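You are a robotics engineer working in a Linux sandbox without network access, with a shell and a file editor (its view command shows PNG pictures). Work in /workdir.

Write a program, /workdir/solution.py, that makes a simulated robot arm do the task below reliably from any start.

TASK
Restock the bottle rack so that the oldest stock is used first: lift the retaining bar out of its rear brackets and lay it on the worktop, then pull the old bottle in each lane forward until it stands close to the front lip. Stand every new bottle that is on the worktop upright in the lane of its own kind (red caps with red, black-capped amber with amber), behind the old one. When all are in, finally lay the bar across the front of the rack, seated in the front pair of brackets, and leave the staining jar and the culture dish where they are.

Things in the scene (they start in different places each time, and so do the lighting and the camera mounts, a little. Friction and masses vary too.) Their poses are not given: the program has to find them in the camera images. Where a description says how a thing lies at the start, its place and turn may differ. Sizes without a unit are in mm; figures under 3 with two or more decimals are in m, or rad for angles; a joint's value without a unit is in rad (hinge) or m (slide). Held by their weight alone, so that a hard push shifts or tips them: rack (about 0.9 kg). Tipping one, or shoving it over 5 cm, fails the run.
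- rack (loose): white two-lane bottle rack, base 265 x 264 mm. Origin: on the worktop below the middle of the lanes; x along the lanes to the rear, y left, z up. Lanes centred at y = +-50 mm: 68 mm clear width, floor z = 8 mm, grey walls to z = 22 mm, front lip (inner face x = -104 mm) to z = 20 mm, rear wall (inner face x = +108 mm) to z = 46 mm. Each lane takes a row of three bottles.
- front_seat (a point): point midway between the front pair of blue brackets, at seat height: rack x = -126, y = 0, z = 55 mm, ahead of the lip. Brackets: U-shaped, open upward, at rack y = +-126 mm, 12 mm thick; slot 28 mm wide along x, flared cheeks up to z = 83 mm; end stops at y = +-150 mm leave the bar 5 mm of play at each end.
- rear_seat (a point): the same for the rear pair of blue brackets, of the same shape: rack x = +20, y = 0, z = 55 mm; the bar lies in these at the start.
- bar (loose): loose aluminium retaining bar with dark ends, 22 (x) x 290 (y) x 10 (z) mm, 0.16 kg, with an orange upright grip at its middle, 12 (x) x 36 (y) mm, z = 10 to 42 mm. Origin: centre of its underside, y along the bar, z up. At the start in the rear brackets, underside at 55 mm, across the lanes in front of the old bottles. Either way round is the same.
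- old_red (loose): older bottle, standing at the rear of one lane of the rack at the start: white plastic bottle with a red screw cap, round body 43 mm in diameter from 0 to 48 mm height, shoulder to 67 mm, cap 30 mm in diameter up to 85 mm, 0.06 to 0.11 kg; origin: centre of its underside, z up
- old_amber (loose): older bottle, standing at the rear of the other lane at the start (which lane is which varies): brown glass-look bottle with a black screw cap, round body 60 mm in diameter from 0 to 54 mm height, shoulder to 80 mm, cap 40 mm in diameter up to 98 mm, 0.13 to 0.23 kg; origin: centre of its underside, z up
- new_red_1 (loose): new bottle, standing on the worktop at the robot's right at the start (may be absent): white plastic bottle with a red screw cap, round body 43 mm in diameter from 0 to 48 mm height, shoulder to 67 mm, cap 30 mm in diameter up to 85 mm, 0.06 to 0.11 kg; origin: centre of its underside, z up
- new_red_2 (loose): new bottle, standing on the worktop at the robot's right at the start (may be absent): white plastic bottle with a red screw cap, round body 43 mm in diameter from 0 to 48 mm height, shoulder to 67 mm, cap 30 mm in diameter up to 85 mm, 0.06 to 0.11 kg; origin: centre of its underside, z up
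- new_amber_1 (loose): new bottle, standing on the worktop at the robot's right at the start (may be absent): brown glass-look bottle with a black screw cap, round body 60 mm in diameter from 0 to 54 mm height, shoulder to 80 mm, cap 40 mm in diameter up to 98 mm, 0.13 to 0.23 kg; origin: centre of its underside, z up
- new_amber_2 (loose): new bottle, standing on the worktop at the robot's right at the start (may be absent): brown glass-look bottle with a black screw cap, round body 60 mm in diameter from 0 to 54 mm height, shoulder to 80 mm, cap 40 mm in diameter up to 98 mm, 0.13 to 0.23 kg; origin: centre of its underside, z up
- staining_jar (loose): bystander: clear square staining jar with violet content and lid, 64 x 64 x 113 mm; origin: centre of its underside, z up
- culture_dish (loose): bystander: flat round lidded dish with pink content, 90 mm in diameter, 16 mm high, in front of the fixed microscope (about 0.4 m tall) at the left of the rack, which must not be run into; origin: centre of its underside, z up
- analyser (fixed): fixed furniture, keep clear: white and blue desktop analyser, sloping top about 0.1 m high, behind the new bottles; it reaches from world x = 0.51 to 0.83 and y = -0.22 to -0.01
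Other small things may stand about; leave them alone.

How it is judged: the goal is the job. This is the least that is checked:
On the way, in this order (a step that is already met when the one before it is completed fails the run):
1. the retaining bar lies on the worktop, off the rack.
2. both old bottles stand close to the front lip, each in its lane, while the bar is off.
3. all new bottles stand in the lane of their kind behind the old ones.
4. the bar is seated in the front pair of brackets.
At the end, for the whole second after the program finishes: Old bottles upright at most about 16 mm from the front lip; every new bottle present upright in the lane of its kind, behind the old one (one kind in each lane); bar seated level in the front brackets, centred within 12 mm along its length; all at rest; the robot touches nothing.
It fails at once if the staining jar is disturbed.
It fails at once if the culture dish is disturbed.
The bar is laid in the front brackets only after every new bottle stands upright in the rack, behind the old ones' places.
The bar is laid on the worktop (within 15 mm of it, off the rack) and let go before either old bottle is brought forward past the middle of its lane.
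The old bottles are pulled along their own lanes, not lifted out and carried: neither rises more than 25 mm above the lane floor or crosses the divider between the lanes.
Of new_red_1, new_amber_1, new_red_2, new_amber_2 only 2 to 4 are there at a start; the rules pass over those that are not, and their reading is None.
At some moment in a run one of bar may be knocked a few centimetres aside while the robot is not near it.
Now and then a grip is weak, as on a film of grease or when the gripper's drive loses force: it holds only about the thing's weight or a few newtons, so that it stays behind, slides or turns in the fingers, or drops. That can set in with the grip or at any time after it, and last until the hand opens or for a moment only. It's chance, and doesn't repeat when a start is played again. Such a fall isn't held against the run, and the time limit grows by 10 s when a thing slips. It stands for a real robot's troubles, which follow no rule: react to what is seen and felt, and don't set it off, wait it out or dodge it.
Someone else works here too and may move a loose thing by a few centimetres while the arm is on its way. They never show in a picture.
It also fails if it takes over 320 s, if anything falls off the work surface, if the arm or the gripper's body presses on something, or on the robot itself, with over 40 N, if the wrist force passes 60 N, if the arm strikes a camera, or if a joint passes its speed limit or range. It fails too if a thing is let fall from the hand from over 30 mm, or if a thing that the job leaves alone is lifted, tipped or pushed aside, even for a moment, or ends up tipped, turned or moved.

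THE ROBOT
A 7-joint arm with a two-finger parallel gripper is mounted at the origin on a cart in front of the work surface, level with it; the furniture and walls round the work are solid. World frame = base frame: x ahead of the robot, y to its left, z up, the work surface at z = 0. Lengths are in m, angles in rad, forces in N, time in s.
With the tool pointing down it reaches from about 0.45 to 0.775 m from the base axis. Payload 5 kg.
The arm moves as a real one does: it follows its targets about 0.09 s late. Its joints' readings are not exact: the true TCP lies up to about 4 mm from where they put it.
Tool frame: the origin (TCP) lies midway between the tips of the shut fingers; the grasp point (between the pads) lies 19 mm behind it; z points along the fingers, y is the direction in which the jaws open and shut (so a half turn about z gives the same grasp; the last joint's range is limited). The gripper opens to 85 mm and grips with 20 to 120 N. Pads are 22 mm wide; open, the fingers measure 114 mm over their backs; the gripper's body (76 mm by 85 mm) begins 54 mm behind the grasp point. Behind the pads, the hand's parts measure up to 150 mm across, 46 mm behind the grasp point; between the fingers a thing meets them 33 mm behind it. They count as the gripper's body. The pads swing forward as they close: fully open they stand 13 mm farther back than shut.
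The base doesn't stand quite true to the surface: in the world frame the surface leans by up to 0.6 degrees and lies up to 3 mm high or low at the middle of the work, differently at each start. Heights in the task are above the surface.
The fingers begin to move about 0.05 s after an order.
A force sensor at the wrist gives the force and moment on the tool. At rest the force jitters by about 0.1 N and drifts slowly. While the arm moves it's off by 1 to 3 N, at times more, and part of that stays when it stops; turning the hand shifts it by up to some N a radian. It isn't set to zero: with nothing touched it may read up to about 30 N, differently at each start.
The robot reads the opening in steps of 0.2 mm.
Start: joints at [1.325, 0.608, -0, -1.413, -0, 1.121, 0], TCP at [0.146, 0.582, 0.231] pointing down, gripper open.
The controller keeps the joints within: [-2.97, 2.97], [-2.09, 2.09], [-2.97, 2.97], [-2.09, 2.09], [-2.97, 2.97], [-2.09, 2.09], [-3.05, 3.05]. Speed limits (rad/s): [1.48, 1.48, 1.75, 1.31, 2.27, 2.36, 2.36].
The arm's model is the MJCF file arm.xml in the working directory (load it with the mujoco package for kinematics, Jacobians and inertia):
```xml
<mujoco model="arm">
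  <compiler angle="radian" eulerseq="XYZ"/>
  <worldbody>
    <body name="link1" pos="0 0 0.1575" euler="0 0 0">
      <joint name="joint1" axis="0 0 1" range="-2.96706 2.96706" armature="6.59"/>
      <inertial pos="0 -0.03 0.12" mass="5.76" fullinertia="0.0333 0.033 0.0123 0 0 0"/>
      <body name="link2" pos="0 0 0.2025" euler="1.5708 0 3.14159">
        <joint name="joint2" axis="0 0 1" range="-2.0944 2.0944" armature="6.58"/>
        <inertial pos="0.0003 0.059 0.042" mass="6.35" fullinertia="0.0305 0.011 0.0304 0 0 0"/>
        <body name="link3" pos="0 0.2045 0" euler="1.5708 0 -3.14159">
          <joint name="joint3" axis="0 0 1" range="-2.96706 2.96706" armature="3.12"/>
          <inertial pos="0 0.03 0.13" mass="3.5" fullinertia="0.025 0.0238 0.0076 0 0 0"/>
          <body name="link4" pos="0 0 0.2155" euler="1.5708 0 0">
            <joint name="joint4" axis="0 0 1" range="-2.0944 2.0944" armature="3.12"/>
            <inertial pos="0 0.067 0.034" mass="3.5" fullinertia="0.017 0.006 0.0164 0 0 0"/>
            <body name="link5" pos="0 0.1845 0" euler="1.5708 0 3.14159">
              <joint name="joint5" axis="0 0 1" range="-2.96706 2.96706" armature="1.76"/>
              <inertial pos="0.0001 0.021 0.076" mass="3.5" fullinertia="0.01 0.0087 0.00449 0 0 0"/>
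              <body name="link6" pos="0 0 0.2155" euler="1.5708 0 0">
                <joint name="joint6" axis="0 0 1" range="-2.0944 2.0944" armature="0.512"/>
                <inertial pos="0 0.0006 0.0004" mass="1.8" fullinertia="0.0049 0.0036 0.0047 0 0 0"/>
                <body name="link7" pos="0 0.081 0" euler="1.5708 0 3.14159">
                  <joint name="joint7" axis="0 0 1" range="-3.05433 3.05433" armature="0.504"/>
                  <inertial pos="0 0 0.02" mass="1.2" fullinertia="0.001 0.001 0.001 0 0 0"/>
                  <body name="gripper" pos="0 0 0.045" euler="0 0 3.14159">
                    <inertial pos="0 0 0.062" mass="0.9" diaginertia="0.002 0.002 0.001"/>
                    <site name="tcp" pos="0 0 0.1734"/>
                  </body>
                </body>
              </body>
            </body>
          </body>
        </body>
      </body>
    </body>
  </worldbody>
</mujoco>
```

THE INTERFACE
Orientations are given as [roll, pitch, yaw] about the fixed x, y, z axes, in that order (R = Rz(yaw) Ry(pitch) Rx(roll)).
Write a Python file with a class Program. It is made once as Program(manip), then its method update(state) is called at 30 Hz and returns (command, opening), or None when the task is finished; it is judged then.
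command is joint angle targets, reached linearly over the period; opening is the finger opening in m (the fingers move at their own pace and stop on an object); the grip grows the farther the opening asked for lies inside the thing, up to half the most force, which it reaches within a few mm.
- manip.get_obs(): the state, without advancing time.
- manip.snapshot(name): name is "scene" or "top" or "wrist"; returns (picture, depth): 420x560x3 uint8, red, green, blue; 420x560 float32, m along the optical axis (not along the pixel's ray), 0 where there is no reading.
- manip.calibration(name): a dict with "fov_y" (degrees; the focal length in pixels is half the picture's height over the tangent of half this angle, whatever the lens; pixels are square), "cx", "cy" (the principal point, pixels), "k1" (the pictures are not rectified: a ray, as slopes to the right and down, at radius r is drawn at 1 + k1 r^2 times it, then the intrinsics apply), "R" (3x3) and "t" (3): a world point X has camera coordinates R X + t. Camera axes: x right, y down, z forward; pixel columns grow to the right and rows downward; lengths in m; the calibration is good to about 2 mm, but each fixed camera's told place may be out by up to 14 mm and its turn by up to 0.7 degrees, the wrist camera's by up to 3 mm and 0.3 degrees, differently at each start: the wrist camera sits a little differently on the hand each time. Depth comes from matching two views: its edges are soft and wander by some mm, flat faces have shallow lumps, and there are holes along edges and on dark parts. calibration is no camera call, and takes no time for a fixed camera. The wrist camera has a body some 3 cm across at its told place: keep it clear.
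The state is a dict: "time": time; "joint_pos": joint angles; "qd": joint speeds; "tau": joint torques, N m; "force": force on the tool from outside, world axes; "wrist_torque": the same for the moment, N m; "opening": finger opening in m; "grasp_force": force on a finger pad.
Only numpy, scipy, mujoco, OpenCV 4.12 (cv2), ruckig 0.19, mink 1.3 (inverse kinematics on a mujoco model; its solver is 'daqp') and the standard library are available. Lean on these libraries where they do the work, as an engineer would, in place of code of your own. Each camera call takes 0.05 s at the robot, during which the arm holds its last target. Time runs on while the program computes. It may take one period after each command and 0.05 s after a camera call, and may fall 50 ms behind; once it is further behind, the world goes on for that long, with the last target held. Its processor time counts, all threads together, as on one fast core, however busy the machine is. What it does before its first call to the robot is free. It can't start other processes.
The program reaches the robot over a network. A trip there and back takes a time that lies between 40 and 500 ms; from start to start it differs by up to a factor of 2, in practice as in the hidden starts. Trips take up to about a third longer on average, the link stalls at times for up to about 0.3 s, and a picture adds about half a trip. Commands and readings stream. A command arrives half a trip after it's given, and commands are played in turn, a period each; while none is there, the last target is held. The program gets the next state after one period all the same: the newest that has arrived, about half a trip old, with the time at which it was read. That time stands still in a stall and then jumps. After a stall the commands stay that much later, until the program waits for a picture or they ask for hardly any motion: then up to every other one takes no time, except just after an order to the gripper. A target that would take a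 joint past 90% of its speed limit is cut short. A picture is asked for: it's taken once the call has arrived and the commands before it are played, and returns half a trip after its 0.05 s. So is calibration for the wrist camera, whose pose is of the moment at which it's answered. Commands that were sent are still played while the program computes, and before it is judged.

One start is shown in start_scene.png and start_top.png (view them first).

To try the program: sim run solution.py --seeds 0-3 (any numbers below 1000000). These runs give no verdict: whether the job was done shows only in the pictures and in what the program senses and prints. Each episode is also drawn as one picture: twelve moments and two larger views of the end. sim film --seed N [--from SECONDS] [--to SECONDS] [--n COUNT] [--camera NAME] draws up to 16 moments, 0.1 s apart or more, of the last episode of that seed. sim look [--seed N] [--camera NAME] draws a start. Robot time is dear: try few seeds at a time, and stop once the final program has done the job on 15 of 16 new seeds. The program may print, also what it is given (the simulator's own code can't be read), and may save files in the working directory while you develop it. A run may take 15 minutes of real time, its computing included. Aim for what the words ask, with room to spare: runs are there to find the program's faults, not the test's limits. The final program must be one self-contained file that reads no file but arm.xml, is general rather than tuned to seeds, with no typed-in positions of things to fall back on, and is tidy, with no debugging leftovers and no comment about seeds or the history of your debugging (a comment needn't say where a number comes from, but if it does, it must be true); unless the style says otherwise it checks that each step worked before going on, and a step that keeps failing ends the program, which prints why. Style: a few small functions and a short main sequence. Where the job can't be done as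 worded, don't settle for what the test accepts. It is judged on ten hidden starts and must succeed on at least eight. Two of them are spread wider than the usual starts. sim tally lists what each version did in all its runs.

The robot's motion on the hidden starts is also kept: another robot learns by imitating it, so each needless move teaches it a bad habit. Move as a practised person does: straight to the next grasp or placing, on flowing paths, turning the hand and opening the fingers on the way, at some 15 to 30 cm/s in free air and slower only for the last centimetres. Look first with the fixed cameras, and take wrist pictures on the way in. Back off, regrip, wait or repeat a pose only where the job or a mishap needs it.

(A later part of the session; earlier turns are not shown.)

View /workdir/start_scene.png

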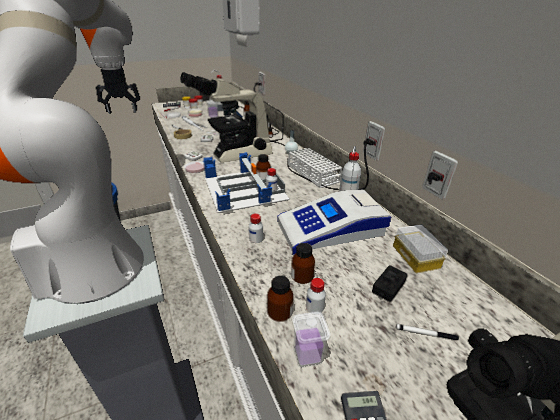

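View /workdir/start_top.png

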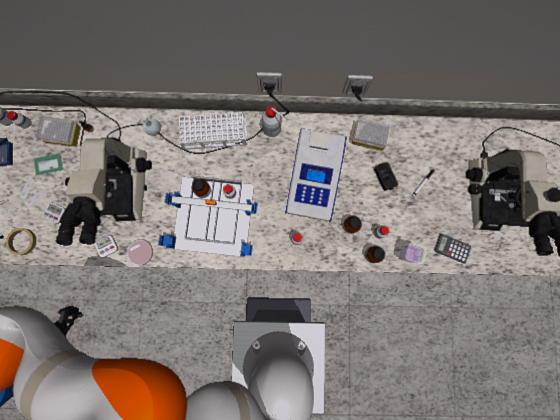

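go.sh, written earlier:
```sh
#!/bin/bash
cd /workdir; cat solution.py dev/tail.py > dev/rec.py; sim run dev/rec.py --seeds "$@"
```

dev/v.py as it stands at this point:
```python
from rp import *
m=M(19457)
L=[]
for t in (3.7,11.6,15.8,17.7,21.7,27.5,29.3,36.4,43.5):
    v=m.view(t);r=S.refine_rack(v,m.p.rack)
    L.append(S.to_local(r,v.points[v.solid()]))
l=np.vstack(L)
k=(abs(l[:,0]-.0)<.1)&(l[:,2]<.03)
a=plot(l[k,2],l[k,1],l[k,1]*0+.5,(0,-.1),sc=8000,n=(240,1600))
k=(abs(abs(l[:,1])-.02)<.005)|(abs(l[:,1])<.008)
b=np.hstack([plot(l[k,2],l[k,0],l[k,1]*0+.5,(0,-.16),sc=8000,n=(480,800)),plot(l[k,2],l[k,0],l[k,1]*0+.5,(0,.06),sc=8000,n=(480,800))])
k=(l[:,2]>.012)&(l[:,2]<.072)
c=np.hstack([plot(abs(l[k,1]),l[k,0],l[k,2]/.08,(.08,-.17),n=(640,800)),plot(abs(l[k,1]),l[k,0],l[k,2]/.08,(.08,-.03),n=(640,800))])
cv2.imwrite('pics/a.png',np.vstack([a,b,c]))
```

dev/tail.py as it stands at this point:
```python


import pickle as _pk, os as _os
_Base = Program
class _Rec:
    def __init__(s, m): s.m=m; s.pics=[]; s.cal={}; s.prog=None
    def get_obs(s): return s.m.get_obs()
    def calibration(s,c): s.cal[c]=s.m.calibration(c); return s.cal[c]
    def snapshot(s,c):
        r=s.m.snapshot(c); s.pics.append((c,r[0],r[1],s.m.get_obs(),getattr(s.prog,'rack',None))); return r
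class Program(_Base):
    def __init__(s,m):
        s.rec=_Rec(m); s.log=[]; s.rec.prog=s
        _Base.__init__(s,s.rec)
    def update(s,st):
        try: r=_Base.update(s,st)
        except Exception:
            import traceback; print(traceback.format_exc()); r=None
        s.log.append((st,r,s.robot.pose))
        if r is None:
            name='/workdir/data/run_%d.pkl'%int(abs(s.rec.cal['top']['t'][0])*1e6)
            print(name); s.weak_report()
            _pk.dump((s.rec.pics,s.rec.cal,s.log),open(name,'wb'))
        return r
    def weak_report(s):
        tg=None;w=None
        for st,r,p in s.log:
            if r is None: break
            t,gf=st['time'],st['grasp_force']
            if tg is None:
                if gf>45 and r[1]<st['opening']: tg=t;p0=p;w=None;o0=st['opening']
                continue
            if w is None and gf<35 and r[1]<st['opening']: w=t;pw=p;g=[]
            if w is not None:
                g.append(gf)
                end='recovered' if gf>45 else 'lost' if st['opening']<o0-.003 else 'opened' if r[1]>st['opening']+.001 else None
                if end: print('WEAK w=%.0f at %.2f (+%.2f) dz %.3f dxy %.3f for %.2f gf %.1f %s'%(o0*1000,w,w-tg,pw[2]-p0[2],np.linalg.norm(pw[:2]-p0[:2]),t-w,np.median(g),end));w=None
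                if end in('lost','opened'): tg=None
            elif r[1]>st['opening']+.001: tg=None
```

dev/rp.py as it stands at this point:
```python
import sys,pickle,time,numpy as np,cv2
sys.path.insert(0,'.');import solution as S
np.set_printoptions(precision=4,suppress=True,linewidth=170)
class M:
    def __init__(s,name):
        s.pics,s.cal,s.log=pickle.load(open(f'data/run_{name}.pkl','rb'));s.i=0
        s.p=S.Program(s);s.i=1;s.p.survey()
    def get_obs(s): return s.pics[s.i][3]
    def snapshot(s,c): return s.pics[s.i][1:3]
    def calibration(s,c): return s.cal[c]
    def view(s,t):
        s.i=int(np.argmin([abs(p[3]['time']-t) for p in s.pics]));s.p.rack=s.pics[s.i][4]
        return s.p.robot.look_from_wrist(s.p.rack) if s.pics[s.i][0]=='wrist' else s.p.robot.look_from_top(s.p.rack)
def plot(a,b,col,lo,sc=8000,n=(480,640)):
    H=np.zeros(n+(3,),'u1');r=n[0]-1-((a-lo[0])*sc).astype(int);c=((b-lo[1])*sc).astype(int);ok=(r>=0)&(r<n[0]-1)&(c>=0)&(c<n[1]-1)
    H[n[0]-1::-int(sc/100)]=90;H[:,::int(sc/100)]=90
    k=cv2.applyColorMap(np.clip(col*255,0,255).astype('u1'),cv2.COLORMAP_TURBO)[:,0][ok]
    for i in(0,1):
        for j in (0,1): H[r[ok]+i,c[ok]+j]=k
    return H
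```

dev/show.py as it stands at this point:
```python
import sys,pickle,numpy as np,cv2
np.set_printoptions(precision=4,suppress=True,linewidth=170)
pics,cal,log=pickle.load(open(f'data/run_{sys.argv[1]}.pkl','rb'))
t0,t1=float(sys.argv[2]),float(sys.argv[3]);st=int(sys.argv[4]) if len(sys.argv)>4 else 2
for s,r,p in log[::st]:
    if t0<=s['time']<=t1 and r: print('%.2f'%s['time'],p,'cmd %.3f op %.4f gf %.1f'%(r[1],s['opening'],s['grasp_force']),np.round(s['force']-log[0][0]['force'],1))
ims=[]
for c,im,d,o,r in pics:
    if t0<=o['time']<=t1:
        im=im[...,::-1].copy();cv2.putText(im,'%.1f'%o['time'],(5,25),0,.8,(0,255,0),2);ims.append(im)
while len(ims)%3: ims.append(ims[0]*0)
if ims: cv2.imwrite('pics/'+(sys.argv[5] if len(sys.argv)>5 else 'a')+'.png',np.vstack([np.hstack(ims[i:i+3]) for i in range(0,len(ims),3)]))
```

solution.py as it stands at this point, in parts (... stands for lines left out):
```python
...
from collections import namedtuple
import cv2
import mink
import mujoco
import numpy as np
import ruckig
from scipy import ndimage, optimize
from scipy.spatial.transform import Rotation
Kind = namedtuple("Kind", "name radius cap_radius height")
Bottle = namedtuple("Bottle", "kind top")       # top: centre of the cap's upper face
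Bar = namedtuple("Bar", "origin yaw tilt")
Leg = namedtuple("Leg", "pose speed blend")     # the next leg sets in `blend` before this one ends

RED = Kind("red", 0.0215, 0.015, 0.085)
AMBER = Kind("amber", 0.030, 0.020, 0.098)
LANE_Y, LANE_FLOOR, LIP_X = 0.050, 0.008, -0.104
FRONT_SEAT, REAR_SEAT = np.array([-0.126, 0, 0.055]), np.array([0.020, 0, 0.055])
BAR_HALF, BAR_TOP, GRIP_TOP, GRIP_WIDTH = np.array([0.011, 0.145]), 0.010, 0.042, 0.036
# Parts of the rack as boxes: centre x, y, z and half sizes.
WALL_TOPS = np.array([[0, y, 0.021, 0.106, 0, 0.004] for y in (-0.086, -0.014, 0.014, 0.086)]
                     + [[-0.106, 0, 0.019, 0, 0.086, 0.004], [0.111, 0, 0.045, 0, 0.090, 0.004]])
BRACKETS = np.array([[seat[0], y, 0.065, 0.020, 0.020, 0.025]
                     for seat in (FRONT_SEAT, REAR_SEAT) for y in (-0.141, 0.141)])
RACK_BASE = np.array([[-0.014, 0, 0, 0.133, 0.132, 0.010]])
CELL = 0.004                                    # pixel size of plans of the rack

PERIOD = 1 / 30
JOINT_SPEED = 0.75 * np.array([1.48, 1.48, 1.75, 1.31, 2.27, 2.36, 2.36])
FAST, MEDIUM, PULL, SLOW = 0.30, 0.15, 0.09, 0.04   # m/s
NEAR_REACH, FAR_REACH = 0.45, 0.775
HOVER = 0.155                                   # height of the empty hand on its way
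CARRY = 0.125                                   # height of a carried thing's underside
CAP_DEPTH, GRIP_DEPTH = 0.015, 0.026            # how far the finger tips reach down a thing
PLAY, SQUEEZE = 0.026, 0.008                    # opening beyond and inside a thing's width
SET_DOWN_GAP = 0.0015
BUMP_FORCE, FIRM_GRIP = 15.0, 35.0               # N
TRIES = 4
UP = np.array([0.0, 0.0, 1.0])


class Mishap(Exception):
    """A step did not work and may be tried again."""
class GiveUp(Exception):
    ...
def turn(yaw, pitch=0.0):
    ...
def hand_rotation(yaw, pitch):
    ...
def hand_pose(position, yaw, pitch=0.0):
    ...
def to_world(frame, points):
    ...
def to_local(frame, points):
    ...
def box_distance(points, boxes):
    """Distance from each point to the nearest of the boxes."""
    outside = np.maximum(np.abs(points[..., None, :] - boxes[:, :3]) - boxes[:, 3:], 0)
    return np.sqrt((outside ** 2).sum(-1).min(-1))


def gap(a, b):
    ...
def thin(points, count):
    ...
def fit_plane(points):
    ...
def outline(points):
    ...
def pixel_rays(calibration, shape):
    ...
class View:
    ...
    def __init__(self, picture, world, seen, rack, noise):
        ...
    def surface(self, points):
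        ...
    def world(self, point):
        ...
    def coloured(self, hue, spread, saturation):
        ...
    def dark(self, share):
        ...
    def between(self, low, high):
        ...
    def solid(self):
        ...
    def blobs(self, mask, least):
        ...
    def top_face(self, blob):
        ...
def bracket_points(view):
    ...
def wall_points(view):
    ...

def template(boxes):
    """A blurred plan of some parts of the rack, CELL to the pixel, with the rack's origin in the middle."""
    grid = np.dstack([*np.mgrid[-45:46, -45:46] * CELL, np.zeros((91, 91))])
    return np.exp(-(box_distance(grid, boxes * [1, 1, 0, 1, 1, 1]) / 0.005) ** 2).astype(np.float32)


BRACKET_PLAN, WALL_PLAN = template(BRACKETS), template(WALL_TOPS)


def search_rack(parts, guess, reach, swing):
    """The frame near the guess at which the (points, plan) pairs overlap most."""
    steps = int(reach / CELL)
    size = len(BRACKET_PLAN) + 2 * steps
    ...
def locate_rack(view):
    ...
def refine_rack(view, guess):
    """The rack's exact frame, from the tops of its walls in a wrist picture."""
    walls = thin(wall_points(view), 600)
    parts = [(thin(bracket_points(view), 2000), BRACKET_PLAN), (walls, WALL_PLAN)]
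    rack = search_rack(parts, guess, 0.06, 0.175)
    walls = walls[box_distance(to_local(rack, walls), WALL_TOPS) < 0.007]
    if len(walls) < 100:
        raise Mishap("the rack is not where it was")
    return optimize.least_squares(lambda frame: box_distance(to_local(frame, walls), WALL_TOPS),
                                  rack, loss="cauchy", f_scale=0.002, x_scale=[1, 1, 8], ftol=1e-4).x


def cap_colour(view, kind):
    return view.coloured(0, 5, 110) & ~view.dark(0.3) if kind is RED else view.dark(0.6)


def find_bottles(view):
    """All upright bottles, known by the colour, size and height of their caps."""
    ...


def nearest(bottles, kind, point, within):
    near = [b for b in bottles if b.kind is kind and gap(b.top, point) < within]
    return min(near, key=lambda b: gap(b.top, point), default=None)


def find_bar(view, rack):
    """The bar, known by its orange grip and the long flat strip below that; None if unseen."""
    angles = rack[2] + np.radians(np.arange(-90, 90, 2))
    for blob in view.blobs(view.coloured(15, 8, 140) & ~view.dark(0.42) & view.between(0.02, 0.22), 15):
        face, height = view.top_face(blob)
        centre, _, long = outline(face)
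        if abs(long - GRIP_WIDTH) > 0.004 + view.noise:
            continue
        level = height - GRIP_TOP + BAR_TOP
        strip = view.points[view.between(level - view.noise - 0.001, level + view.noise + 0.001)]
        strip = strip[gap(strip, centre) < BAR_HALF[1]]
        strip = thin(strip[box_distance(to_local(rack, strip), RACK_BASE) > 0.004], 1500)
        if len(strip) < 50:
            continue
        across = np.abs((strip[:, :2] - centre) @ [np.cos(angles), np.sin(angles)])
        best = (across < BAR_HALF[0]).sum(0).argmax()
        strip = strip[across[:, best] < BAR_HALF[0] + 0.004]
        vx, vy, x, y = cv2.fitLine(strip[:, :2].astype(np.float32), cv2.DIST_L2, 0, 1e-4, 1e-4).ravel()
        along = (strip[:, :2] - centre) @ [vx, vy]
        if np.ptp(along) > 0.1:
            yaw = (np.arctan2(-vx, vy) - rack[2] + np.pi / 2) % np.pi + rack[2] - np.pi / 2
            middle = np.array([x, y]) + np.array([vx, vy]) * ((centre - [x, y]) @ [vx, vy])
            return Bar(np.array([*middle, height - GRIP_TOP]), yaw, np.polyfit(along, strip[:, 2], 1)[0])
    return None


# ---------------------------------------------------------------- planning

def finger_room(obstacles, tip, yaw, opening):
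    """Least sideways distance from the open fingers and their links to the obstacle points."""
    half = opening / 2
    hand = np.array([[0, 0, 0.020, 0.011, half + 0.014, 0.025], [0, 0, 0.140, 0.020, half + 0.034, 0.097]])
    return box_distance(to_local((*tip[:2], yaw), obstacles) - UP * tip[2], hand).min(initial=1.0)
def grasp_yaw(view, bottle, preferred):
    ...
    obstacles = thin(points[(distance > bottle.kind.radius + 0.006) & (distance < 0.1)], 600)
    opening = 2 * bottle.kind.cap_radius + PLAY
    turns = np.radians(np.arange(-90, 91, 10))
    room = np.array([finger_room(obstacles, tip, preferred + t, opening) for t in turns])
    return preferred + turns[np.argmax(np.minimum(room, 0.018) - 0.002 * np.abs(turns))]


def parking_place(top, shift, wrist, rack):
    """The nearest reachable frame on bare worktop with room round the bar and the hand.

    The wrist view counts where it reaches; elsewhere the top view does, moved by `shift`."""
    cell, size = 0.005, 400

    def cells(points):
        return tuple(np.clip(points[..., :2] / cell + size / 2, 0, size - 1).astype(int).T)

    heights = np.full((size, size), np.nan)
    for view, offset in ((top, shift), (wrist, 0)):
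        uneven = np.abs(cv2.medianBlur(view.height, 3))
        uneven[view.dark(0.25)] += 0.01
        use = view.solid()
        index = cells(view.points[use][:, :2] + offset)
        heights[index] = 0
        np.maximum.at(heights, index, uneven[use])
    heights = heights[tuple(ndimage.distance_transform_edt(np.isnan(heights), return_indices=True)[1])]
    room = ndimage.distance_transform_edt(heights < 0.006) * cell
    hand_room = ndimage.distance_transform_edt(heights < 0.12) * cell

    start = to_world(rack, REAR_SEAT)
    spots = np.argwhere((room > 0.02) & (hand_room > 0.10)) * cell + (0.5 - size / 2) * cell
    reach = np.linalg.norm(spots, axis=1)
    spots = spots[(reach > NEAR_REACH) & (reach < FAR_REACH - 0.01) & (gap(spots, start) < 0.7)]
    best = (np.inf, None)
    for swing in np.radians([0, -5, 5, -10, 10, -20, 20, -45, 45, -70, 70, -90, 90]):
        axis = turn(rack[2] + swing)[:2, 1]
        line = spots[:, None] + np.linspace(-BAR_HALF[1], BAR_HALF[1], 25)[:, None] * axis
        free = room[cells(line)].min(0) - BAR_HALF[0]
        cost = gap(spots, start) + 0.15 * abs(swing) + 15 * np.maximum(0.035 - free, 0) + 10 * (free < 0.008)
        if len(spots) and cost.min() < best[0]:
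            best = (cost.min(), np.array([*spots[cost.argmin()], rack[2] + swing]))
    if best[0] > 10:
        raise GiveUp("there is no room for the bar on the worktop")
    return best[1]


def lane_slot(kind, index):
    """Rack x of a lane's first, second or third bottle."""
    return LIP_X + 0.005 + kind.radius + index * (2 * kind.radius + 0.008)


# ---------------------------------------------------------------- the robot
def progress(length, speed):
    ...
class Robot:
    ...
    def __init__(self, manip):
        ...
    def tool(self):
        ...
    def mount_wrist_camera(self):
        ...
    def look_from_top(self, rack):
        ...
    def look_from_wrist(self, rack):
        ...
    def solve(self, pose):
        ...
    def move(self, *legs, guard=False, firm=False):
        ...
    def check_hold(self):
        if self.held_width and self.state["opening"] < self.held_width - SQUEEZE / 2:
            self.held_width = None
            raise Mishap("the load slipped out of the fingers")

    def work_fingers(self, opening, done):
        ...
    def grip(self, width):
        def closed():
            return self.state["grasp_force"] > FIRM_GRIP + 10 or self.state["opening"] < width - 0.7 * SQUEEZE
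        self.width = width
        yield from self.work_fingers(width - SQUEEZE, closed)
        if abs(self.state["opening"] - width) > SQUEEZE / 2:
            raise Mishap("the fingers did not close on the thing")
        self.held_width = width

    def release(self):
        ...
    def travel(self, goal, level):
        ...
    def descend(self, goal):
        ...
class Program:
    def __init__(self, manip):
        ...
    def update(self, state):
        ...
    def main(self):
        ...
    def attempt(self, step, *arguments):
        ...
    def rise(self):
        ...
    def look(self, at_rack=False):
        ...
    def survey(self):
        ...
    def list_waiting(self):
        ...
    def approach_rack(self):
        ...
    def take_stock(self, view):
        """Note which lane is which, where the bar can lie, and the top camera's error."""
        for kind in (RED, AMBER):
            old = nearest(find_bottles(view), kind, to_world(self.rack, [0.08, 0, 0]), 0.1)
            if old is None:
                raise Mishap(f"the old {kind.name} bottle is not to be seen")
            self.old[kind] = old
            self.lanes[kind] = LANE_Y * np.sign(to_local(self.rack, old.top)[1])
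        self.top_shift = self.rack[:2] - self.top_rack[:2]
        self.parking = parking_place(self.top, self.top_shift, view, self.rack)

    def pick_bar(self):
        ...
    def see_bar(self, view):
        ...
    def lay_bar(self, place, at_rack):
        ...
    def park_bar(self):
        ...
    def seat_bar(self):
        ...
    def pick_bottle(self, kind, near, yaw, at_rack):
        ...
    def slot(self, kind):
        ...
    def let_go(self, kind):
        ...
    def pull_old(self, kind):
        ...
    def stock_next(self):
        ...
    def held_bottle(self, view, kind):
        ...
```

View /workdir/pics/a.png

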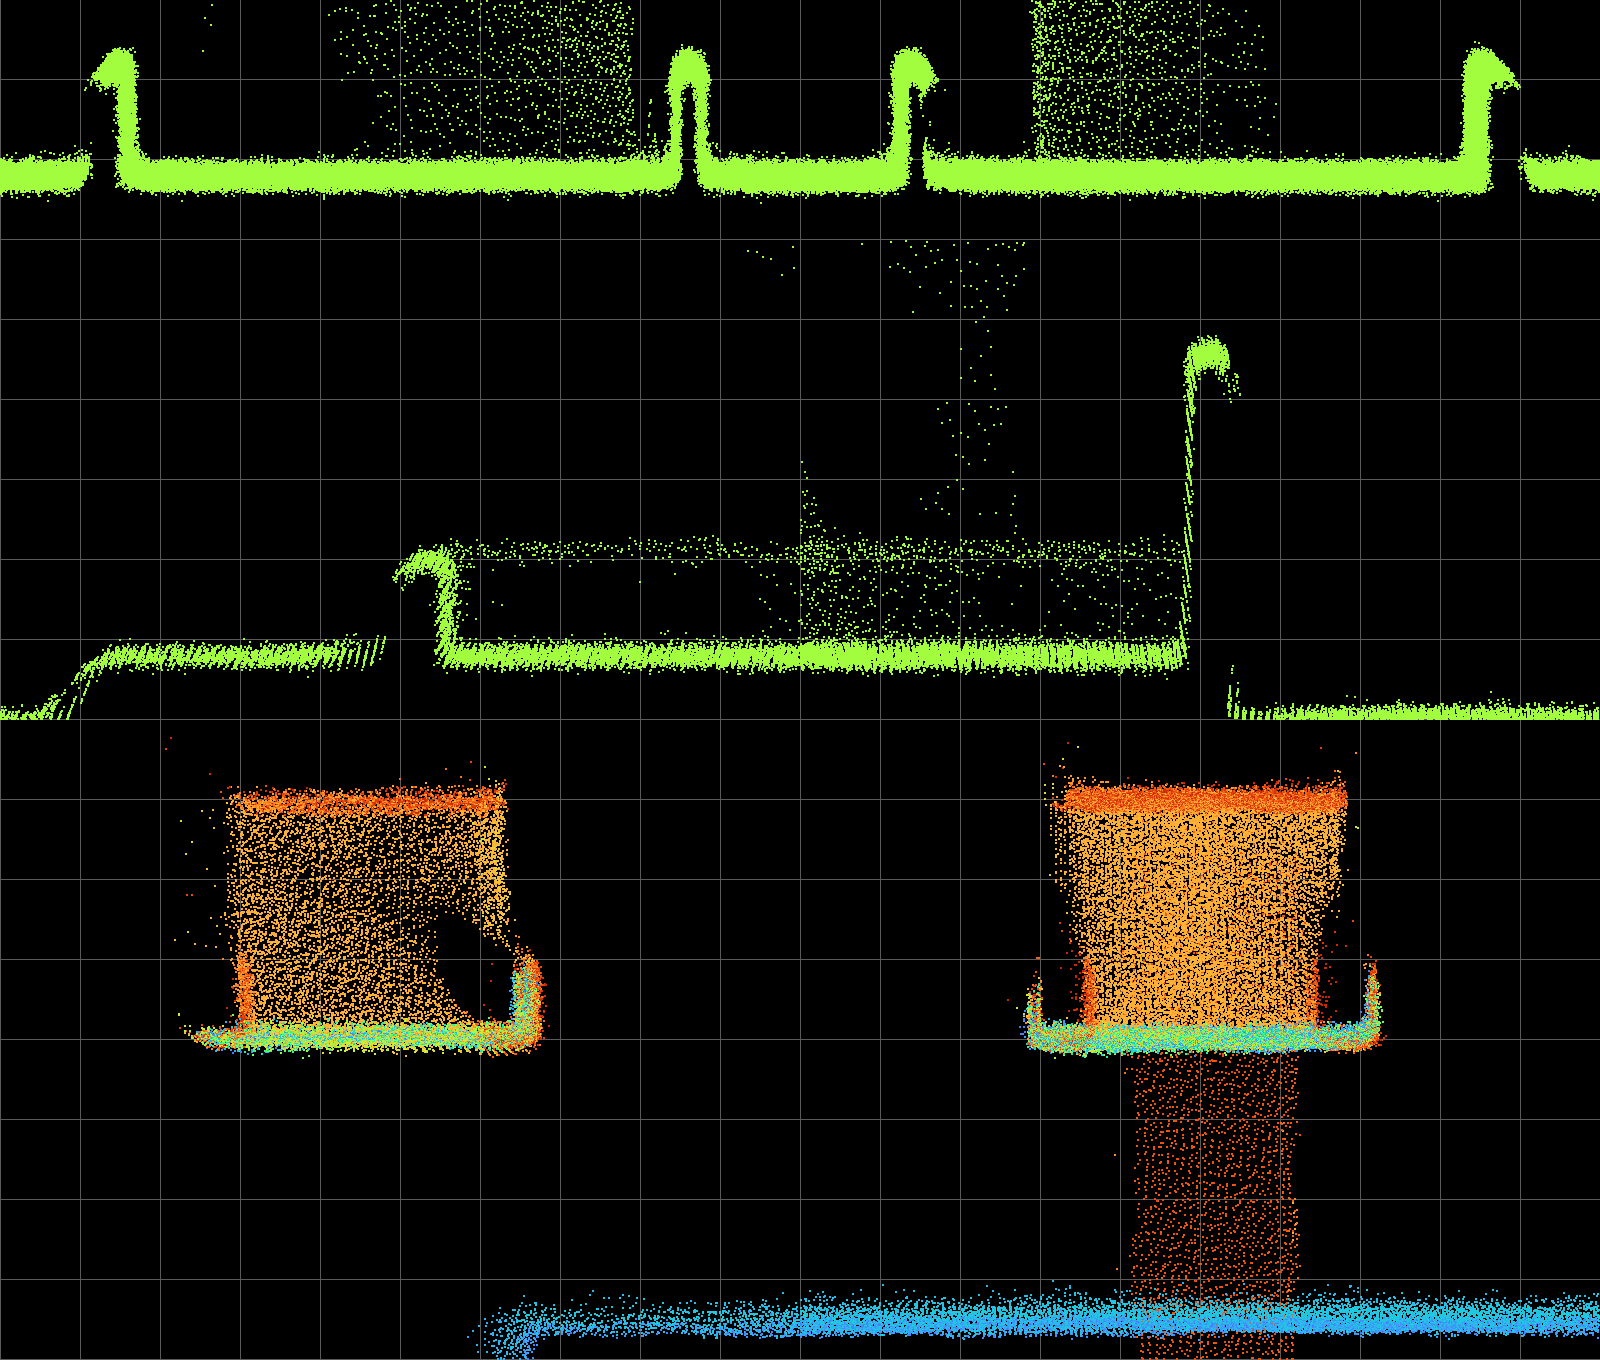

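```bash
cd /workdir; python - <<'E'
s=open('solution.py').read()
def rep(a,b):
    global s
    assert s.count(a)==1,a
    s=s.replace(a,b)
a=s.index("# Parts of the rack as boxes");b=s.index("RACK_BASE =")
s=s[:a]+'''# Parts of things as boxes: centre x, y, z and half sizes.
BAR_PARTS = np.array([[0, 0, 0.005, 0.011, 0.145, 0.005], [0, 0, 0.021, 0.006, 0.018, 0.021]])
WALLS = np.array([[0, y, 0, 0.106, 0.0015, 0.022] for y in (-0.0855, -0.0145, 0.0145, 0.0855)]
                 + [[-0.106, 0, 0, 0.002, 0.087, 0.020], [0.1105, 0, 0, 0.0025, 0.090, 0.046]])
BRACKET = [[0, 0.126, 0, 0.022, 0.006, 0.055], [-0.018, 0.126, 0, 0.004, 0.006, 0.073],
           [0.018, 0.126, 0, 0.004, 0.006, 0.073], [0, 0.1515, 0.062, 0.017, 0.0015, 0.011]]
BRACKET_PARTS = np.array([[seat[0] + x, side * y, *rest] for seat in (FRONT_SEAT, REAR_SEAT)
                          for side in (-1, 1) for x, y, *rest in BRACKET])
BRACKETS = np.array([[seat[0], y, 0.065, 0.020, 0.020, 0.025]
                     for seat in (FRONT_SEAT, REAR_SEAT) for y in (-0.141, 0.141)])
'''+s[b:]
rep('''    """Distance from each point to the nearest of the boxes."""
    outside = np.maximum(np.abs(points[..., None, :] - boxes[:, :3]) - boxes[:, 3:], 0)
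    return np.sqrt((outside ** 2).sum(-1).min(-1))
''','''    """Distance from each point to the nearest of the boxes, negative inside."""
    beyond = np.abs(points[..., None, :] - boxes[:, :3]) - boxes[:, 3:]
    return (np.linalg.norm(np.maximum(beyond, 0), axis=-1) + np.minimum(beyond.max(-1), 0)).min(-1)


def settle(misfit, guess):
    """The parameters near the guess with the least misfit, heedless of stray points."""
    return optimize.least_squares(misfit, guess, loss="cauchy", f_scale=0.001, x_scale="jac", ftol=1e-3).x
''')
rep("np.exp(-(box_distance(grid, boxes * [1, 1, 0, 1, 1, 1]) / 0.005) ** 2)","np.exp(-(box_distance(grid, boxes * [1, 1, 0, 1, 1, 1]).clip(0) / 0.005) ** 2)")
rep("template(WALL_TOPS)","template(WALLS)")
a=s.index('    """The rack\'s exact frame');b=s.index("def cap_colour")
s=s[:a]+'''    """The rack's exact frame, from the faces of its walls and brackets in a wrist picture."""
    parts = [(thin(bracket_points(view), 2000), BRACKET_PLAN), (thin(wall_points(view), 1000), WALL_PLAN)]
    rack = search_rack(parts, guess, 0.06, 0.175)
    level = view.between(0.011, 0.052) | view.between(0.058, 0.070) & view.coloured(108, 7, 100)
    points = view.points[level & view.solid()]
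    points = thin(points[box_distance(to_local(rack, points) * [1, 1, 0], RACK_BASE) < 0.03], 1500)
    boxes = np.vstack([WALLS, BRACKET_PARTS])
    points = points[box_distance(to_local(rack, points), boxes) < 0.006]
    if len(points) < 100:
        raise Mishap("the rack is not where it was")
    return settle(lambda frame: box_distance(to_local(frame, points), boxes), rack)


'''+s[b:]
a=s.index("def find_bar");b=s.index("# ---------------------------------------------------------------- planning")
s=s[:a]+'''def fit_bar(points, origin, yaw):
    """The bar whose faces best fit the points; its place along its length stays as given."""
    def place(p):
        return origin + turn(yaw) @ [p[0], 0, p[1]], Rotation.from_euler("ZYX", [yaw + p[2], p[3], p[4]])

    def misfit(p):
        position, rotation = place(p)
        return box_distance((points - position) @ rotation.as_matrix(), BAR_PARTS)

    points = thin(points[misfit(np.zeros(5)) < 0.005], 1000)
    best = settle(misfit, np.zeros(5))
    return Bar(place(best)[0], yaw + best[2], best[4])


def find_bar(view, rack):
    """The bar, known by its orange grip and the long flat strip below that; None if unseen."""
    angles = rack[2] + np.radians(np.arange(-90, 90))
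    for blob in view.blobs(view.coloured(15, 8, 140) & ~view.dark(0.42) & view.between(0.02, 0.22), 15):
        face, height = view.top_face(blob)
        centre, _, long = outline(face)
        if abs(long - GRIP_WIDTH) > 0.004 + view.noise:
            continue
        near = view.points[view.solid() & view.between(height - GRIP_TOP + 0.003, height + 0.003)]
        near = near[gap(near, centre) < BAR_HALF[1] - 0.01]
        near = near[box_distance(to_local(rack, near), RACK_BASE) > 0.003]
        strip = thin(near[np.abs(near[:, 2] - (height - GRIP_TOP + BAR_TOP)) < view.noise + 0.001], 1000)
        on_line = np.abs((strip[:, :2] - centre) @ [np.cos(angles), np.sin(angles)]) < BAR_HALF[0]
        best = on_line.sum(0).argmax()
        if (gap(strip[on_line[:, best]], centre) > 0.07).sum() > 20:
            return fit_bar(near, np.array([*centre, height - GRIP_TOP]), angles[best])
    return None


'''+s[b:]
rep("0.026, 0.008 ","0.026, 0.003 ")
rep("""        if self.held_width and self.state["opening"] < self.held_width - SQUEEZE / 2:""","""        if self.held_width and self.state["opening"] < self.held_width - 0.0027 and self.state["grasp_force"] < 0.3:""")
rep("""self.state["grasp_force"] > FIRM_GRIP + 10 or self.state["opening"] < width - 0.7 * SQUEEZE""","""self.state["grasp_force"] > FIRM_GRIP + 5""")
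rep("""> SQUEEZE / 2:
            raise Mishap("the fingers""","""> 0.0027:
            raise Mishap("the fingers""")
rep("15.0, 35.0 ","15.0, 15.0 ")
open('solution.py','w').write(s)
E
cat > dev/v.py <<'E'
from rp import *
m=M(sys.argv[1])
for p in m.pics[2:]:
    t=p[3]['time'];v=m.view(t);t0=time.time()
    try: r=S.refine_rack(v,m.p.rack)
    except S.Mishap: continue
    t1=time.time();b=S.find_bar(v,r)
    print(round(t,1),'%.2f %.2f'%(t1-t0,time.time()-t1),m.p.robot.tool()[0],r,b and (S.to_local(r,b.origin),np.array([b.yaw-r[2],b.tilt])),*[S.to_local(r,x.top) for x in S.find_bottles(v)])
E
export OMP_NUM_THREADS=1; python dev/v.py 19457; python dev/v.py 15769
```

```text
3.7 0.18 0.03 [0.62   0.1709 0.17  ] [ 0.6044  0.1724 -0.1176] (array([ 0.0205, -0.0008,  0.055 ]), array([-0.0008,  0.0003])) [0.0748 0.0498 0.0927] [ 0.0719 -0.0494  0.1058]
7.5 0.16 0.03 [0.4125 0.2375 0.141 ] [ 0.6019  0.1734 -0.1177] (array([-0.197 ,  0.0414,  0.1241]), array([-0.0002,  0.0031]))
9.2 0.18 0.05 [0.4111 0.2377 0.0188] [ 0.6034  0.1734 -0.1166] (array([-0.2   ,  0.041 , -0.0001]), array([-0.0031, -0.0002]))
11.6 0.19 0.00 [0.6845 0.213  0.155 ] [ 0.6053  0.1721 -0.1188] None [0.0744 0.0504 0.0927] [ 0.0723 -0.0493  0.1057]
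15.8 0.15 0.00 [0.5346 0.2307 0.0811] [ 0.6047  0.1728 -0.1179] None [-0.0763  0.0498  0.0928]
17.7 0.15 0.00 [0.67   0.1148 0.155 ] [ 0.6048  0.1721 -0.1177] None [ 0.0729 -0.05    0.1057]
21.7 0.18 0.00 [0.5308 0.13   0.0942] [ 0.6043  0.1731 -0.1184] None [-0.0765  0.05    0.0927] [-0.0682 -0.0509  0.1058]
23.8 0.17 0.00 [ 0.4261 -0.113   0.155 ] [ 0.5993  0.1744 -0.0897] None [-0.141  -0.4119  0.0847] [-0.1438 -0.3021  0.0977]
27.5 0.19 0.00 [0.5983 0.122  0.2079] [ 0.6044  0.1739 -0.1206] None
29.3 0.15 0.00 [0.5963 0.1237 0.0932] [ 0.6045  0.1729 -0.1181] None [-0.0021 -0.049   0.1058]
31.8 0.16 0.00 [ 0.4151 -0.2213  0.155 ] [ 0.571   0.1092 -0.2609] None [-0.0582 -0.3604  0.0847]
36.4 0.20 0.01 [0.5832 0.226  0.1949] [ 0.6048  0.1733 -0.1202] None [-0.0027 -0.0483  0.1058] [-0.0684 -0.0502  0.1057]
38.4 0.19 0.00 [0.582  0.2259 0.0798] [ 0.6047  0.1727 -0.118 ] None [-0.0278  0.0516  0.0927] [-0.0018 -0.0489  0.1057]
40.2 0.17 0.03 [0.4122 0.2372 0.155 ] [ 0.6017  0.1733 -0.1174] (array([-0.2002,  0.041 , -0.    ]), array([-0.0029,  0.0003])) [-0.0759  0.0494  0.0927]
43.5 0.13 0.03 [0.4788 0.1876 0.1409] [ 0.6045  0.1727 -0.1176] (array([-0.126 ,  0.0001,  0.1242]), array([0.0001, 0.0008])) [-0.0281  0.0513  0.0927] [-0.0764  0.0492  0.0927] [-0.0679 -0.0504  0.1058]
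45.1 0.15 0.05 [0.4755 0.1878 0.0736] [ 0.6042  0.1731 -0.1195] (array([-0.1287, -0.0008,  0.055 ]), array([0.0003, 0.0001])) [-0.0286  0.0516  0.0927] [-0.0771  0.0497  0.0927] [-0.0685 -0.05    0.1058]
4.0 0.19 0.02 [0.6103 0.2038 0.17  ] [ 0.5829  0.2076 -0.0626] (array([ 0.0182, -0.0012,  0.0552]), array([-0.0009, -0.0004])) [ 0.0736 -0.0493  0.093 ] [0.0721 0.0487 0.1061]
14.6 0.15 0.00 [0.6579 0.2517 0.155 ] [ 0.5833  0.2081 -0.0634] None [ 0.0735 -0.0486  0.093 ] [0.0723 0.0486 0.106 ]
18.8 0.13 0.00 [0.5185 0.2627 0.093 ] [ 0.5827  0.2075 -0.0596] None [-0.0676  0.0518  0.1061]
20.7 0.14 0.00 [0.6532 0.1538 0.155 ] [ 0.584   0.2079 -0.0622] None [ 0.0735 -0.0501  0.0929]
24.9 0.14 0.00 [0.504  0.1622 0.0792] [ 0.5831  0.2079 -0.0606] None [-0.0767 -0.0493  0.0929]
27.3 0.16 0.00 [ 0.4322 -0.1327  0.155 ] [ 0.5917  0.1977 -0.1396] None [-0.0332 -0.4343  0.085 ] [-0.1034 -0.3476  0.098 ]
31.6 0.14 0.00 [0.5866 0.2572 0.2079] [ 0.5831  0.208  -0.0606] None [-0.0749 -0.0485  0.0929]
33.5 0.14 0.00 [0.583  0.2583 0.0919] [ 0.5837  0.2075 -0.0631] None [-0.0029  0.0514  0.1061]
41.1 0.15 0.00 [0.5531 0.1599 0.195 ] [ 0.5835  0.2088 -0.063 ] None [-0.0037  0.0509  0.1061] [-0.0688  0.0505  0.1061]
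43.0 0.15 0.00 [0.5528 0.1599 0.0778] [ 0.5836  0.2079 -0.0605] None [-0.0283 -0.0497  0.0931]
51.8 0.14 0.04 [0.4568 0.2158 0.1409] [ 0.5827  0.208  -0.0614] (array([-0.1269,  0.0001,  0.121 ]), array([-0.0031, -0.0076])) [-0.0283 -0.0485  0.093 ] [-0.0767 -0.0487  0.0931] [-0.0686  0.0514  0.1061]
54.5 0.19 0.03 [0.4563 0.2157 0.141 ] [ 0.5824  0.2074 -0.0613] (array([-0.1275,  0.0006,  0.1211]), array([-0.0039, -0.0011])) [-0.028  -0.0484  0.093 ] [-0.0767 -0.0486  0.093 ] [-0.0683  0.0511  0.1061]
57.1 0.15 0.03 [0.4556 0.2152 0.141 ] [ 0.5814  0.2075 -0.0609] (array([-0.1277,  0.0001,  0.1222]), array([-0.002 , -0.0014])) [-0.0278 -0.0486  0.0931] [-0.0765 -0.0487  0.093 ] [-0.0683  0.0514  0.1061]
58.8 0.15 0.04 [0.4538 0.215  0.0756] [ 0.5817  0.2077 -0.0603] (array([-0.129 , -0.0011,  0.0552]), array([-0.0011, -0.0005])) [-0.0281 -0.0483  0.093 ] [-0.0771 -0.0487  0.093 ] [-0.0684  0.0514  0.1061]
```

```bash
cd /workdir; python - <<'E'
s=open('solution.py').read()
def rep(a,b):
    global s
    assert s.count(a)==1,a
    s=s.replace(a,b)
a=s.index("def parking_place");b=s.index("def lane_slot")
s=s[:a]+'''class Floorplan:
    """Heights over the worktop on a grid, from (view, shift) pairs; later views overrule earlier ones."""
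    SIZE = 500

    def __init__(self, *views):
        heights = np.full((self.SIZE, self.SIZE), np.nan)
        for view, shift in views:
            height = cv2.medianBlur(view.height, 3) + 0.01 * view.dark(0.25)    # cables are thin but dark
            use = view.solid()
            cells = self.cells(view.points[use][:, :2] + shift)
            heights[cells] = -1
            np.maximum.at(heights, cells, height[use])
        self.heights = heights[tuple(ndimage.distance_transform_edt(np.isnan(heights), return_indices=True)[1])]

    def cells(self, points):
        return tuple(np.moveaxis(np.clip(points[..., :2] / CELL + self.SIZE / 2, 0, self.SIZE - 1).astype(int), -1, 0))

    def room(self, height):
        """For each cell, the distance to the nearest thing that is higher than this."""
        return ndimage.distance_transform_edt(self.heights < height) * CELL

    def bare(self):
        """For each cell, how far the bare worktop reaches round it, a margin along its edge aside."""
        return np.minimum(self.room(0.006), ndimage.distance_transform_edt(self.heights > -0.03) * CELL - 0.04)

    def spots(self, allowed):
        """The centres of the allowed cells that are within reach."""
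        spots = (np.argwhere(allowed) + 0.5 - self.SIZE / 2) * CELL
        reach = np.linalg.norm(spots, axis=1)
        return spots[(reach > NEAR_REACH) & (reach < FAR_REACH)]


def parking_place(plan, rack):
    """A frame for the bar on bare worktop, near the rack, with room round the bar and the hand."""
    bare = plan.bare()
    spots = thin(plan.spots((bare > 0.018) & (plan.room(0.12) > 0.10)), 2000)
    best = (np.inf, None)
    for swing in np.radians([0, -5, 5, -10, 10, -20, 20, -45, 45, -70, 70, -90, 90]):
        line = spots[:, None] + np.linspace(-BAR_HALF[1], BAR_HALF[1], 25)[:, None] * turn(rack[2] + swing)[:2, 1]
        free = bare[plan.cells(line)].min(1) - BAR_HALF[0]
        cost = gap(spots, rack) + 0.15 * abs(swing) + 10 * np.maximum(0.035 - free, 0)
        cost[free < 0.010] = np.inf
        if cost.min(initial=np.inf) < best[0]:
            best = (cost.min(), np.array([*spots[cost.argmin()], rack[2] + swing]))
    if best[1] is None:
        raise GiveUp("there is no room for the bar on the worktop")
    return best[1]


'''+s[b:]
rep("parking_place(self.top, self.top_shift, view, self.rack)","parking_place(Floorplan((self.top, self.top_shift), (view, 0)), self.rack)")
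rep("""    if len(points) < 100:
        raise Mishap("the rack is not where it was")
    return settle(lambda frame: box_distance(to_local(frame, points), boxes), rack)
""","""    if len(points) < 200:
        raise Mishap("the rack is not where it was")
    return settle(lambda frame: box_distance(to_local(frame, points), boxes), rack)
""")
open('solution.py','w').write(s)
E
cat > dev/v.py <<'E'
from rp import *
ims=[]
for n in (19457,15769,25013,6217):
    m=M(n);v=m.view(3.5);p=m.p;p.rack=S.refine_rack(v,p.rack);t=time.time();p.take_stock(v);print(time.time()-t,p.parking)
    pl=S.Floorplan((p.top,p.top_shift),(v,0))
    im=cv2.applyColorMap(np.clip((pl.heights+.01)/.1*255,0,255).astype('u1'),cv2.COLORMAP_TURBO);im[pl.heights>.006]//=2
    im[pl.cells(S.to_world(p.parking,np.c_[np.zeros(99),np.linspace(-.145,.145,99),np.zeros(99)]))]=255
    ims.append(cv2.resize(im[::-1,::-1][20:190,100:400],None,fx=3,fy=3,interpolation=0))
cv2.imwrite('pics/a.png',np.vstack([np.hstack(ims[:2]),np.hstack(ims[2:])]))
E
python dev/v.py
```

View /workdir/pics/a.png

```text
0.1430814266204834 [ 0.41    0.246  -0.1176]
0.15790867805480957 [ 0.394   0.218  -0.0626]
0.1490936279296875 [ 0.682   0.162  -0.1217]
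0.1904449462890625 [0.694  0.274  0.0269]
```

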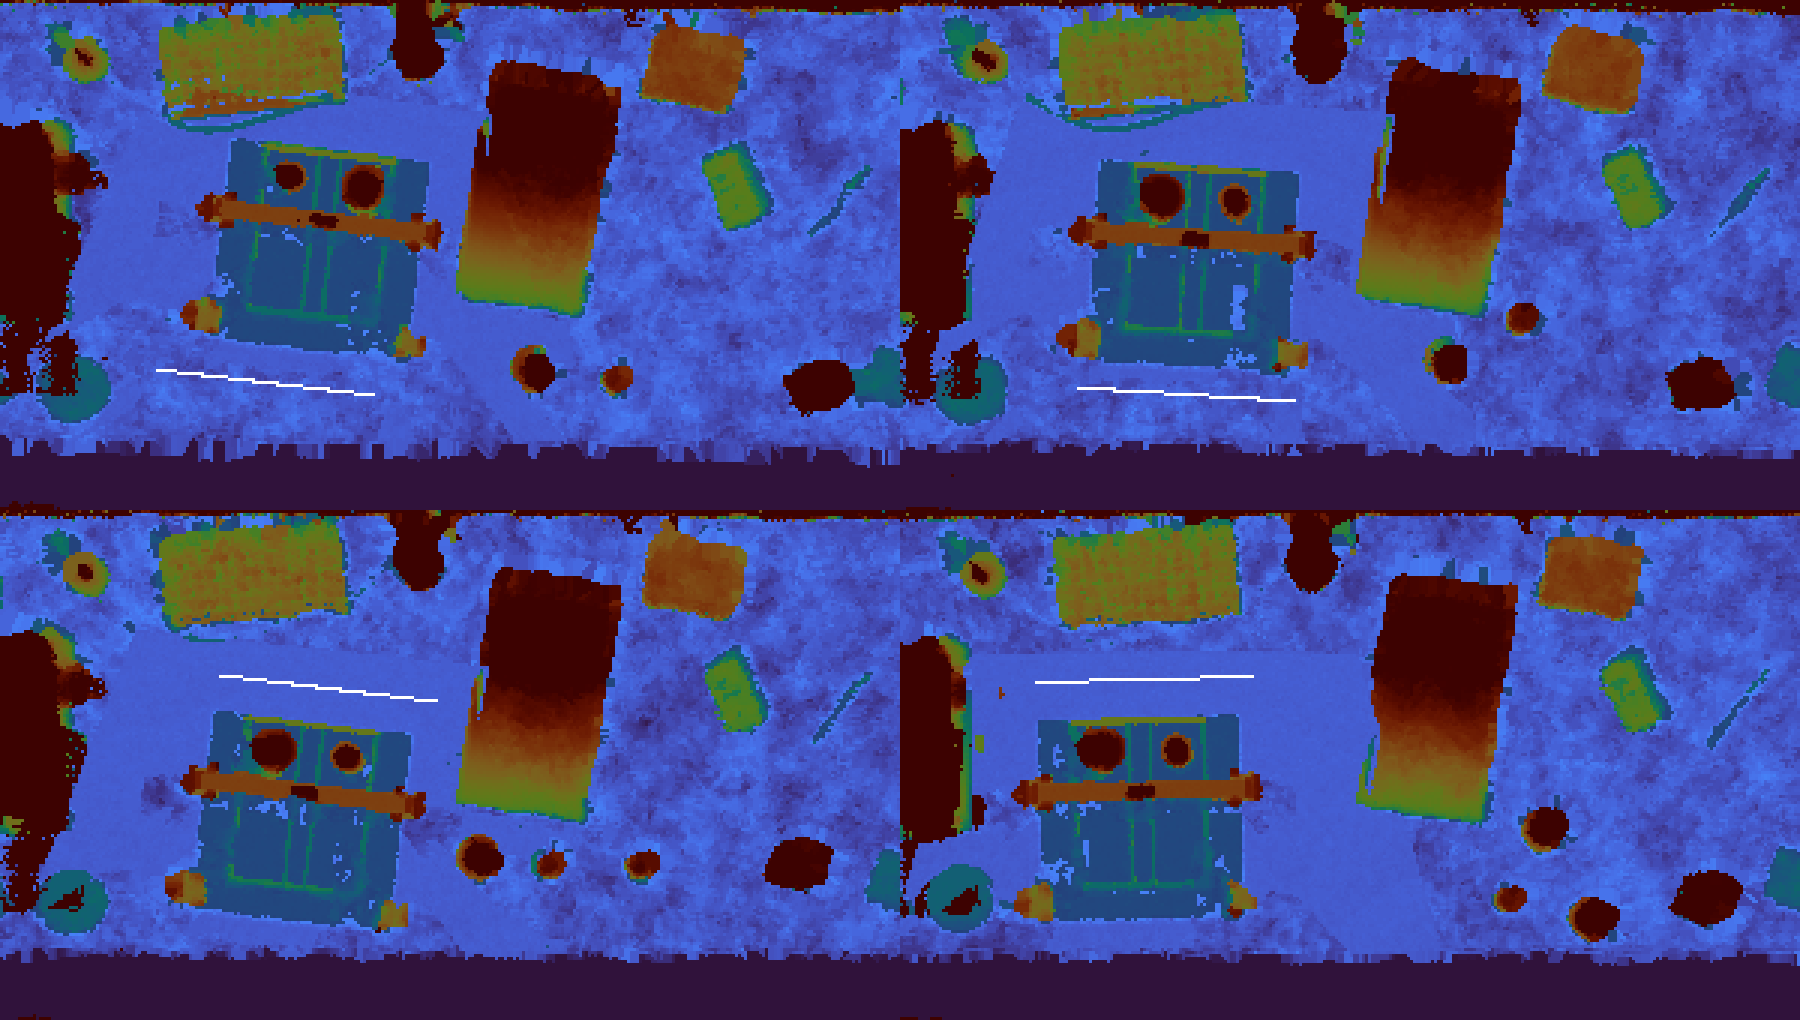

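```bash
cd /workdir; python - <<'E'
s=open('solution.py').read()
def rep(a,b):
    global s
    assert s.count(a)==1,a
    s=s.replace(a,b)
rep("            heights[cells] = -1\n","            heights[cells] = np.where(heights[cells] > HOVER, heights[cells], -1)      # overhangs stay\n")
rep("* CELL - 0.04)","* CELL - 0.055)")
open('solution.py','w').write(s)
t=open('dev/tail.py').read()
w=t[t.index('    def weak_report'):]
open('dev/tail.py','w').write('''

import pickle as _pk
_Base = Program
class _Rec:
    def __init__(s, m):
        s.m=m; s.prog=None; cal={c:m.calibration(c) for c in ('top','wrist','scene')}; s.cal=cal
        name=int(abs(cal['top']['t'][0])*1e6); print('run',name)
        s.f=open('/workdir/data/run_%d.pkl'%name,'wb'); s.put('cal',cal)
    def put(s,k,v): _pk.dump((k,v),s.f); s.f.flush()
    def get_obs(s): return s.m.get_obs()
    def calibration(s,c): return s.cal[c]
    def snapshot(s,c):
        r=s.m.snapshot(c); s.put('pic',(c,r[0],r[1],s.m.get_obs(),getattr(s.prog,'rack',None))); return r
class Program(_Base):
    def __init__(s,m):
        s.rec=_Rec(m); s.rec.prog=s
        _Base.__init__(s,s.rec)
    def update(s,st):
        try: r=_Base.update(s,st)
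        except Exception:
            import traceback; print(traceback.format_exc()); r=None
        s.rec.put('log',(st,r,s.robot.pose))
        return r
''')
open('dev/ld.py','w').write('''import pickle,numpy as np,sys
def load(name):
    f=open(f'/workdir/data/run_{name}.pkl','rb');pics=[];log=[];cal=None
    while True:
        try: k,v=pickle.load(f)
        except Exception: return pics,cal,log
        if k=='cal': cal=v
        else: (pics if k=='pic' else log).append(v)
def weak(log):
    tg=None;w=None;G=[]
    for st,r,p in log:
        if r is None: break
        t,gf=st['time'],st['grasp_force']
        if tg is None:
            if gf>18 and r[1]<st['opening']: tg=t;p0=p;w=None;o0=st['opening'];gs=[];fz=0
            continue
        gs.append(gf)
        if w is None and gf<15 and r[1]<st['opening']: w=t;pw=p;g=[]
        if w is not None:
            g.append(gf)
            end='recovered' if gf>20 else 'lost' if gf<.1 else 'opened' if r[1]>st['opening']+.001 else None
            if end: print('   WEAK w=%.0f at %.2f (+%.2f) dz %.3f dxy %.3f for %.2f gf %.1f %s'%(o0*1000,w,w-tg,pw[2]-p0[2],np.linalg.norm(pw[:2]-p0[:2]),t-w,np.median(g),end));w=None
            if end in('lost','opened'): tg=None
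        elif r[1]>st['opening']+.001: tg=None;G.append(int(np.median(gs)))
    print('   grips',G)
if __name__=='__main__':
    for l in sys.stdin:
        if l.split()[:1]==['run']: print(l,end='');weak(load(l.split()[1])[2])
        elif 'drawn' not in l: print(l.replace('peaks (forces smoothed over 0.04 s; joint_speed as a share of its limit)',''),end='')
        else: last=l
    print(last)
''')
E
sed -i "s/pickle.load(open(f'data\/run_{name}.pkl','rb'))/__import__('ld').load(name)/" dev/rp.py
sed -i "s/pickle.load(open(f'data\/run_{sys.argv\[1\]}.pkl','rb'))/__import__('ld').load(sys.argv[1])/" dev/show.py
sed -i 's/--seeds "$@"/--seeds "$@" > dev\/out.txt; python dev\/ld.py < dev\/out.txt/' dev/go.sh; rm data/run_*; time dev/go.sh 8-15
```

```text
seed 8: ran (62.46 s, 1.11 s of it while the program computed)
  : {'wrist_N': 13.21, 'joint_speed': 0.81}; upsets: ['bar knocked at 24.7 s', 'new_red_1 was moved 16 mm at 35.0 s']
  printed:
    run 6624
   WEAK w=28 at 25.29 (+0.31) dz 0.031 dxy 0.000 for 0.20 gf 4.7 lost
   grips [59, 41, 46, 41, 44, 45, 60]
    25.5 s, stock_next: the load slipped out of the fingers.
    The rack is restocked.
seed 9: ran (55.76 s, 1.02 s of it while the program computed)
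  : {'wrist_N': 11.46, 'joint_speed': 0.78}; upsets: ['new_red_2 was moved 22 mm at 21.4 s', 'bar knocked at 41.5 s']
  printed:
    run 22242
   grips [59, 41, 51, 50, 47, 43, 60]
    The rack is restocked.
seed 10: ran (48.08 s, 0.88 s of it while the program computed)
  : {'wrist_N': 12.98, 'joint_speed': 0.74}
  printed:
    run 4595
   grips [59, 49, 48, 53, 27, 60]
    The rack is restocked.
seed 11: ran (17.38 s, 0.47 s of it while the program computed)
  : {'wrist_N': 52.47, 'joint_speed': 0.49}
  printed:
    run 2815
   grips []
    5.9 s, park_bar: the fingers did not close on the thing.
    10.6 s, park_bar: the fingers did not close on the thing.
    13.0 s, park_bar: the hand bumped into something.
    15.0 s, park_bar: the hand bumped into something.
    Stopped: park_bar failed 4 times.
seed 12: ran (65.14 s, 1.13 s of it while the program computed)
  : {'wrist_N': 13.8, 'joint_speed': 0.79}; upsets: ['bar knocked at 13.6 s']
  printed:
    run 4271
   grips [59, 44, 42, 42, 46, 46, 44, 60]
    The rack is restocked.
seed 13: ran (53.93 s, 0.88 s of it while the program computed)
  : {'wrist_N': 14.4, 'joint_speed': 0.78}; upsets: ['new_red_2 was moved 32 mm at 27.1 s']
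  printed:
    run 31933
   WEAK w=35 at 5.90 (+0.29) dz 0.029 dxy 0.000 for 0.32 gf 8.0 lost
   grips [59, 44, 41, 46, 51, 60]
    6.2 s, park_bar: the load slipped out of the fingers.
    The rack is restocked.
seed 14: ran (66.31 s, 1.23 s of it while the program computed)
  : {'wrist_N': 14.47, 'joint_speed': 0.76}; upsets: ['bar knocked at 21.9 s']
  printed:
    run 28884
   WEAK w=35 at 6.37 (+1.29) dz 0.071 dxy 0.144 for 0.08 gf 13.4 recovered
   grips [59, 49, 41, 41, 46, 37, 42, 49, 60]
    18.0 s, pull_old: the grip went weak.
    The rack is restocked.
seed 15: ran (54.47 s, 1.07 s of it while the program computed)
  : {'wrist_N': 9.88, 'joint_speed': 0.78}; upsets: ['bar knocked at 28.5 s']
  printed:
    run 20368
   grips [59, 41, 43, 37, 33, 36, 59]
    19.6 s, pull_old: the grip went weak.
    The rack is restocked.
8 run
seed 15 drawn, picture: /workdir/pics/film_28_15.png


real	5m41.402s
user	0m0.920s
sys	0m0.330s
```

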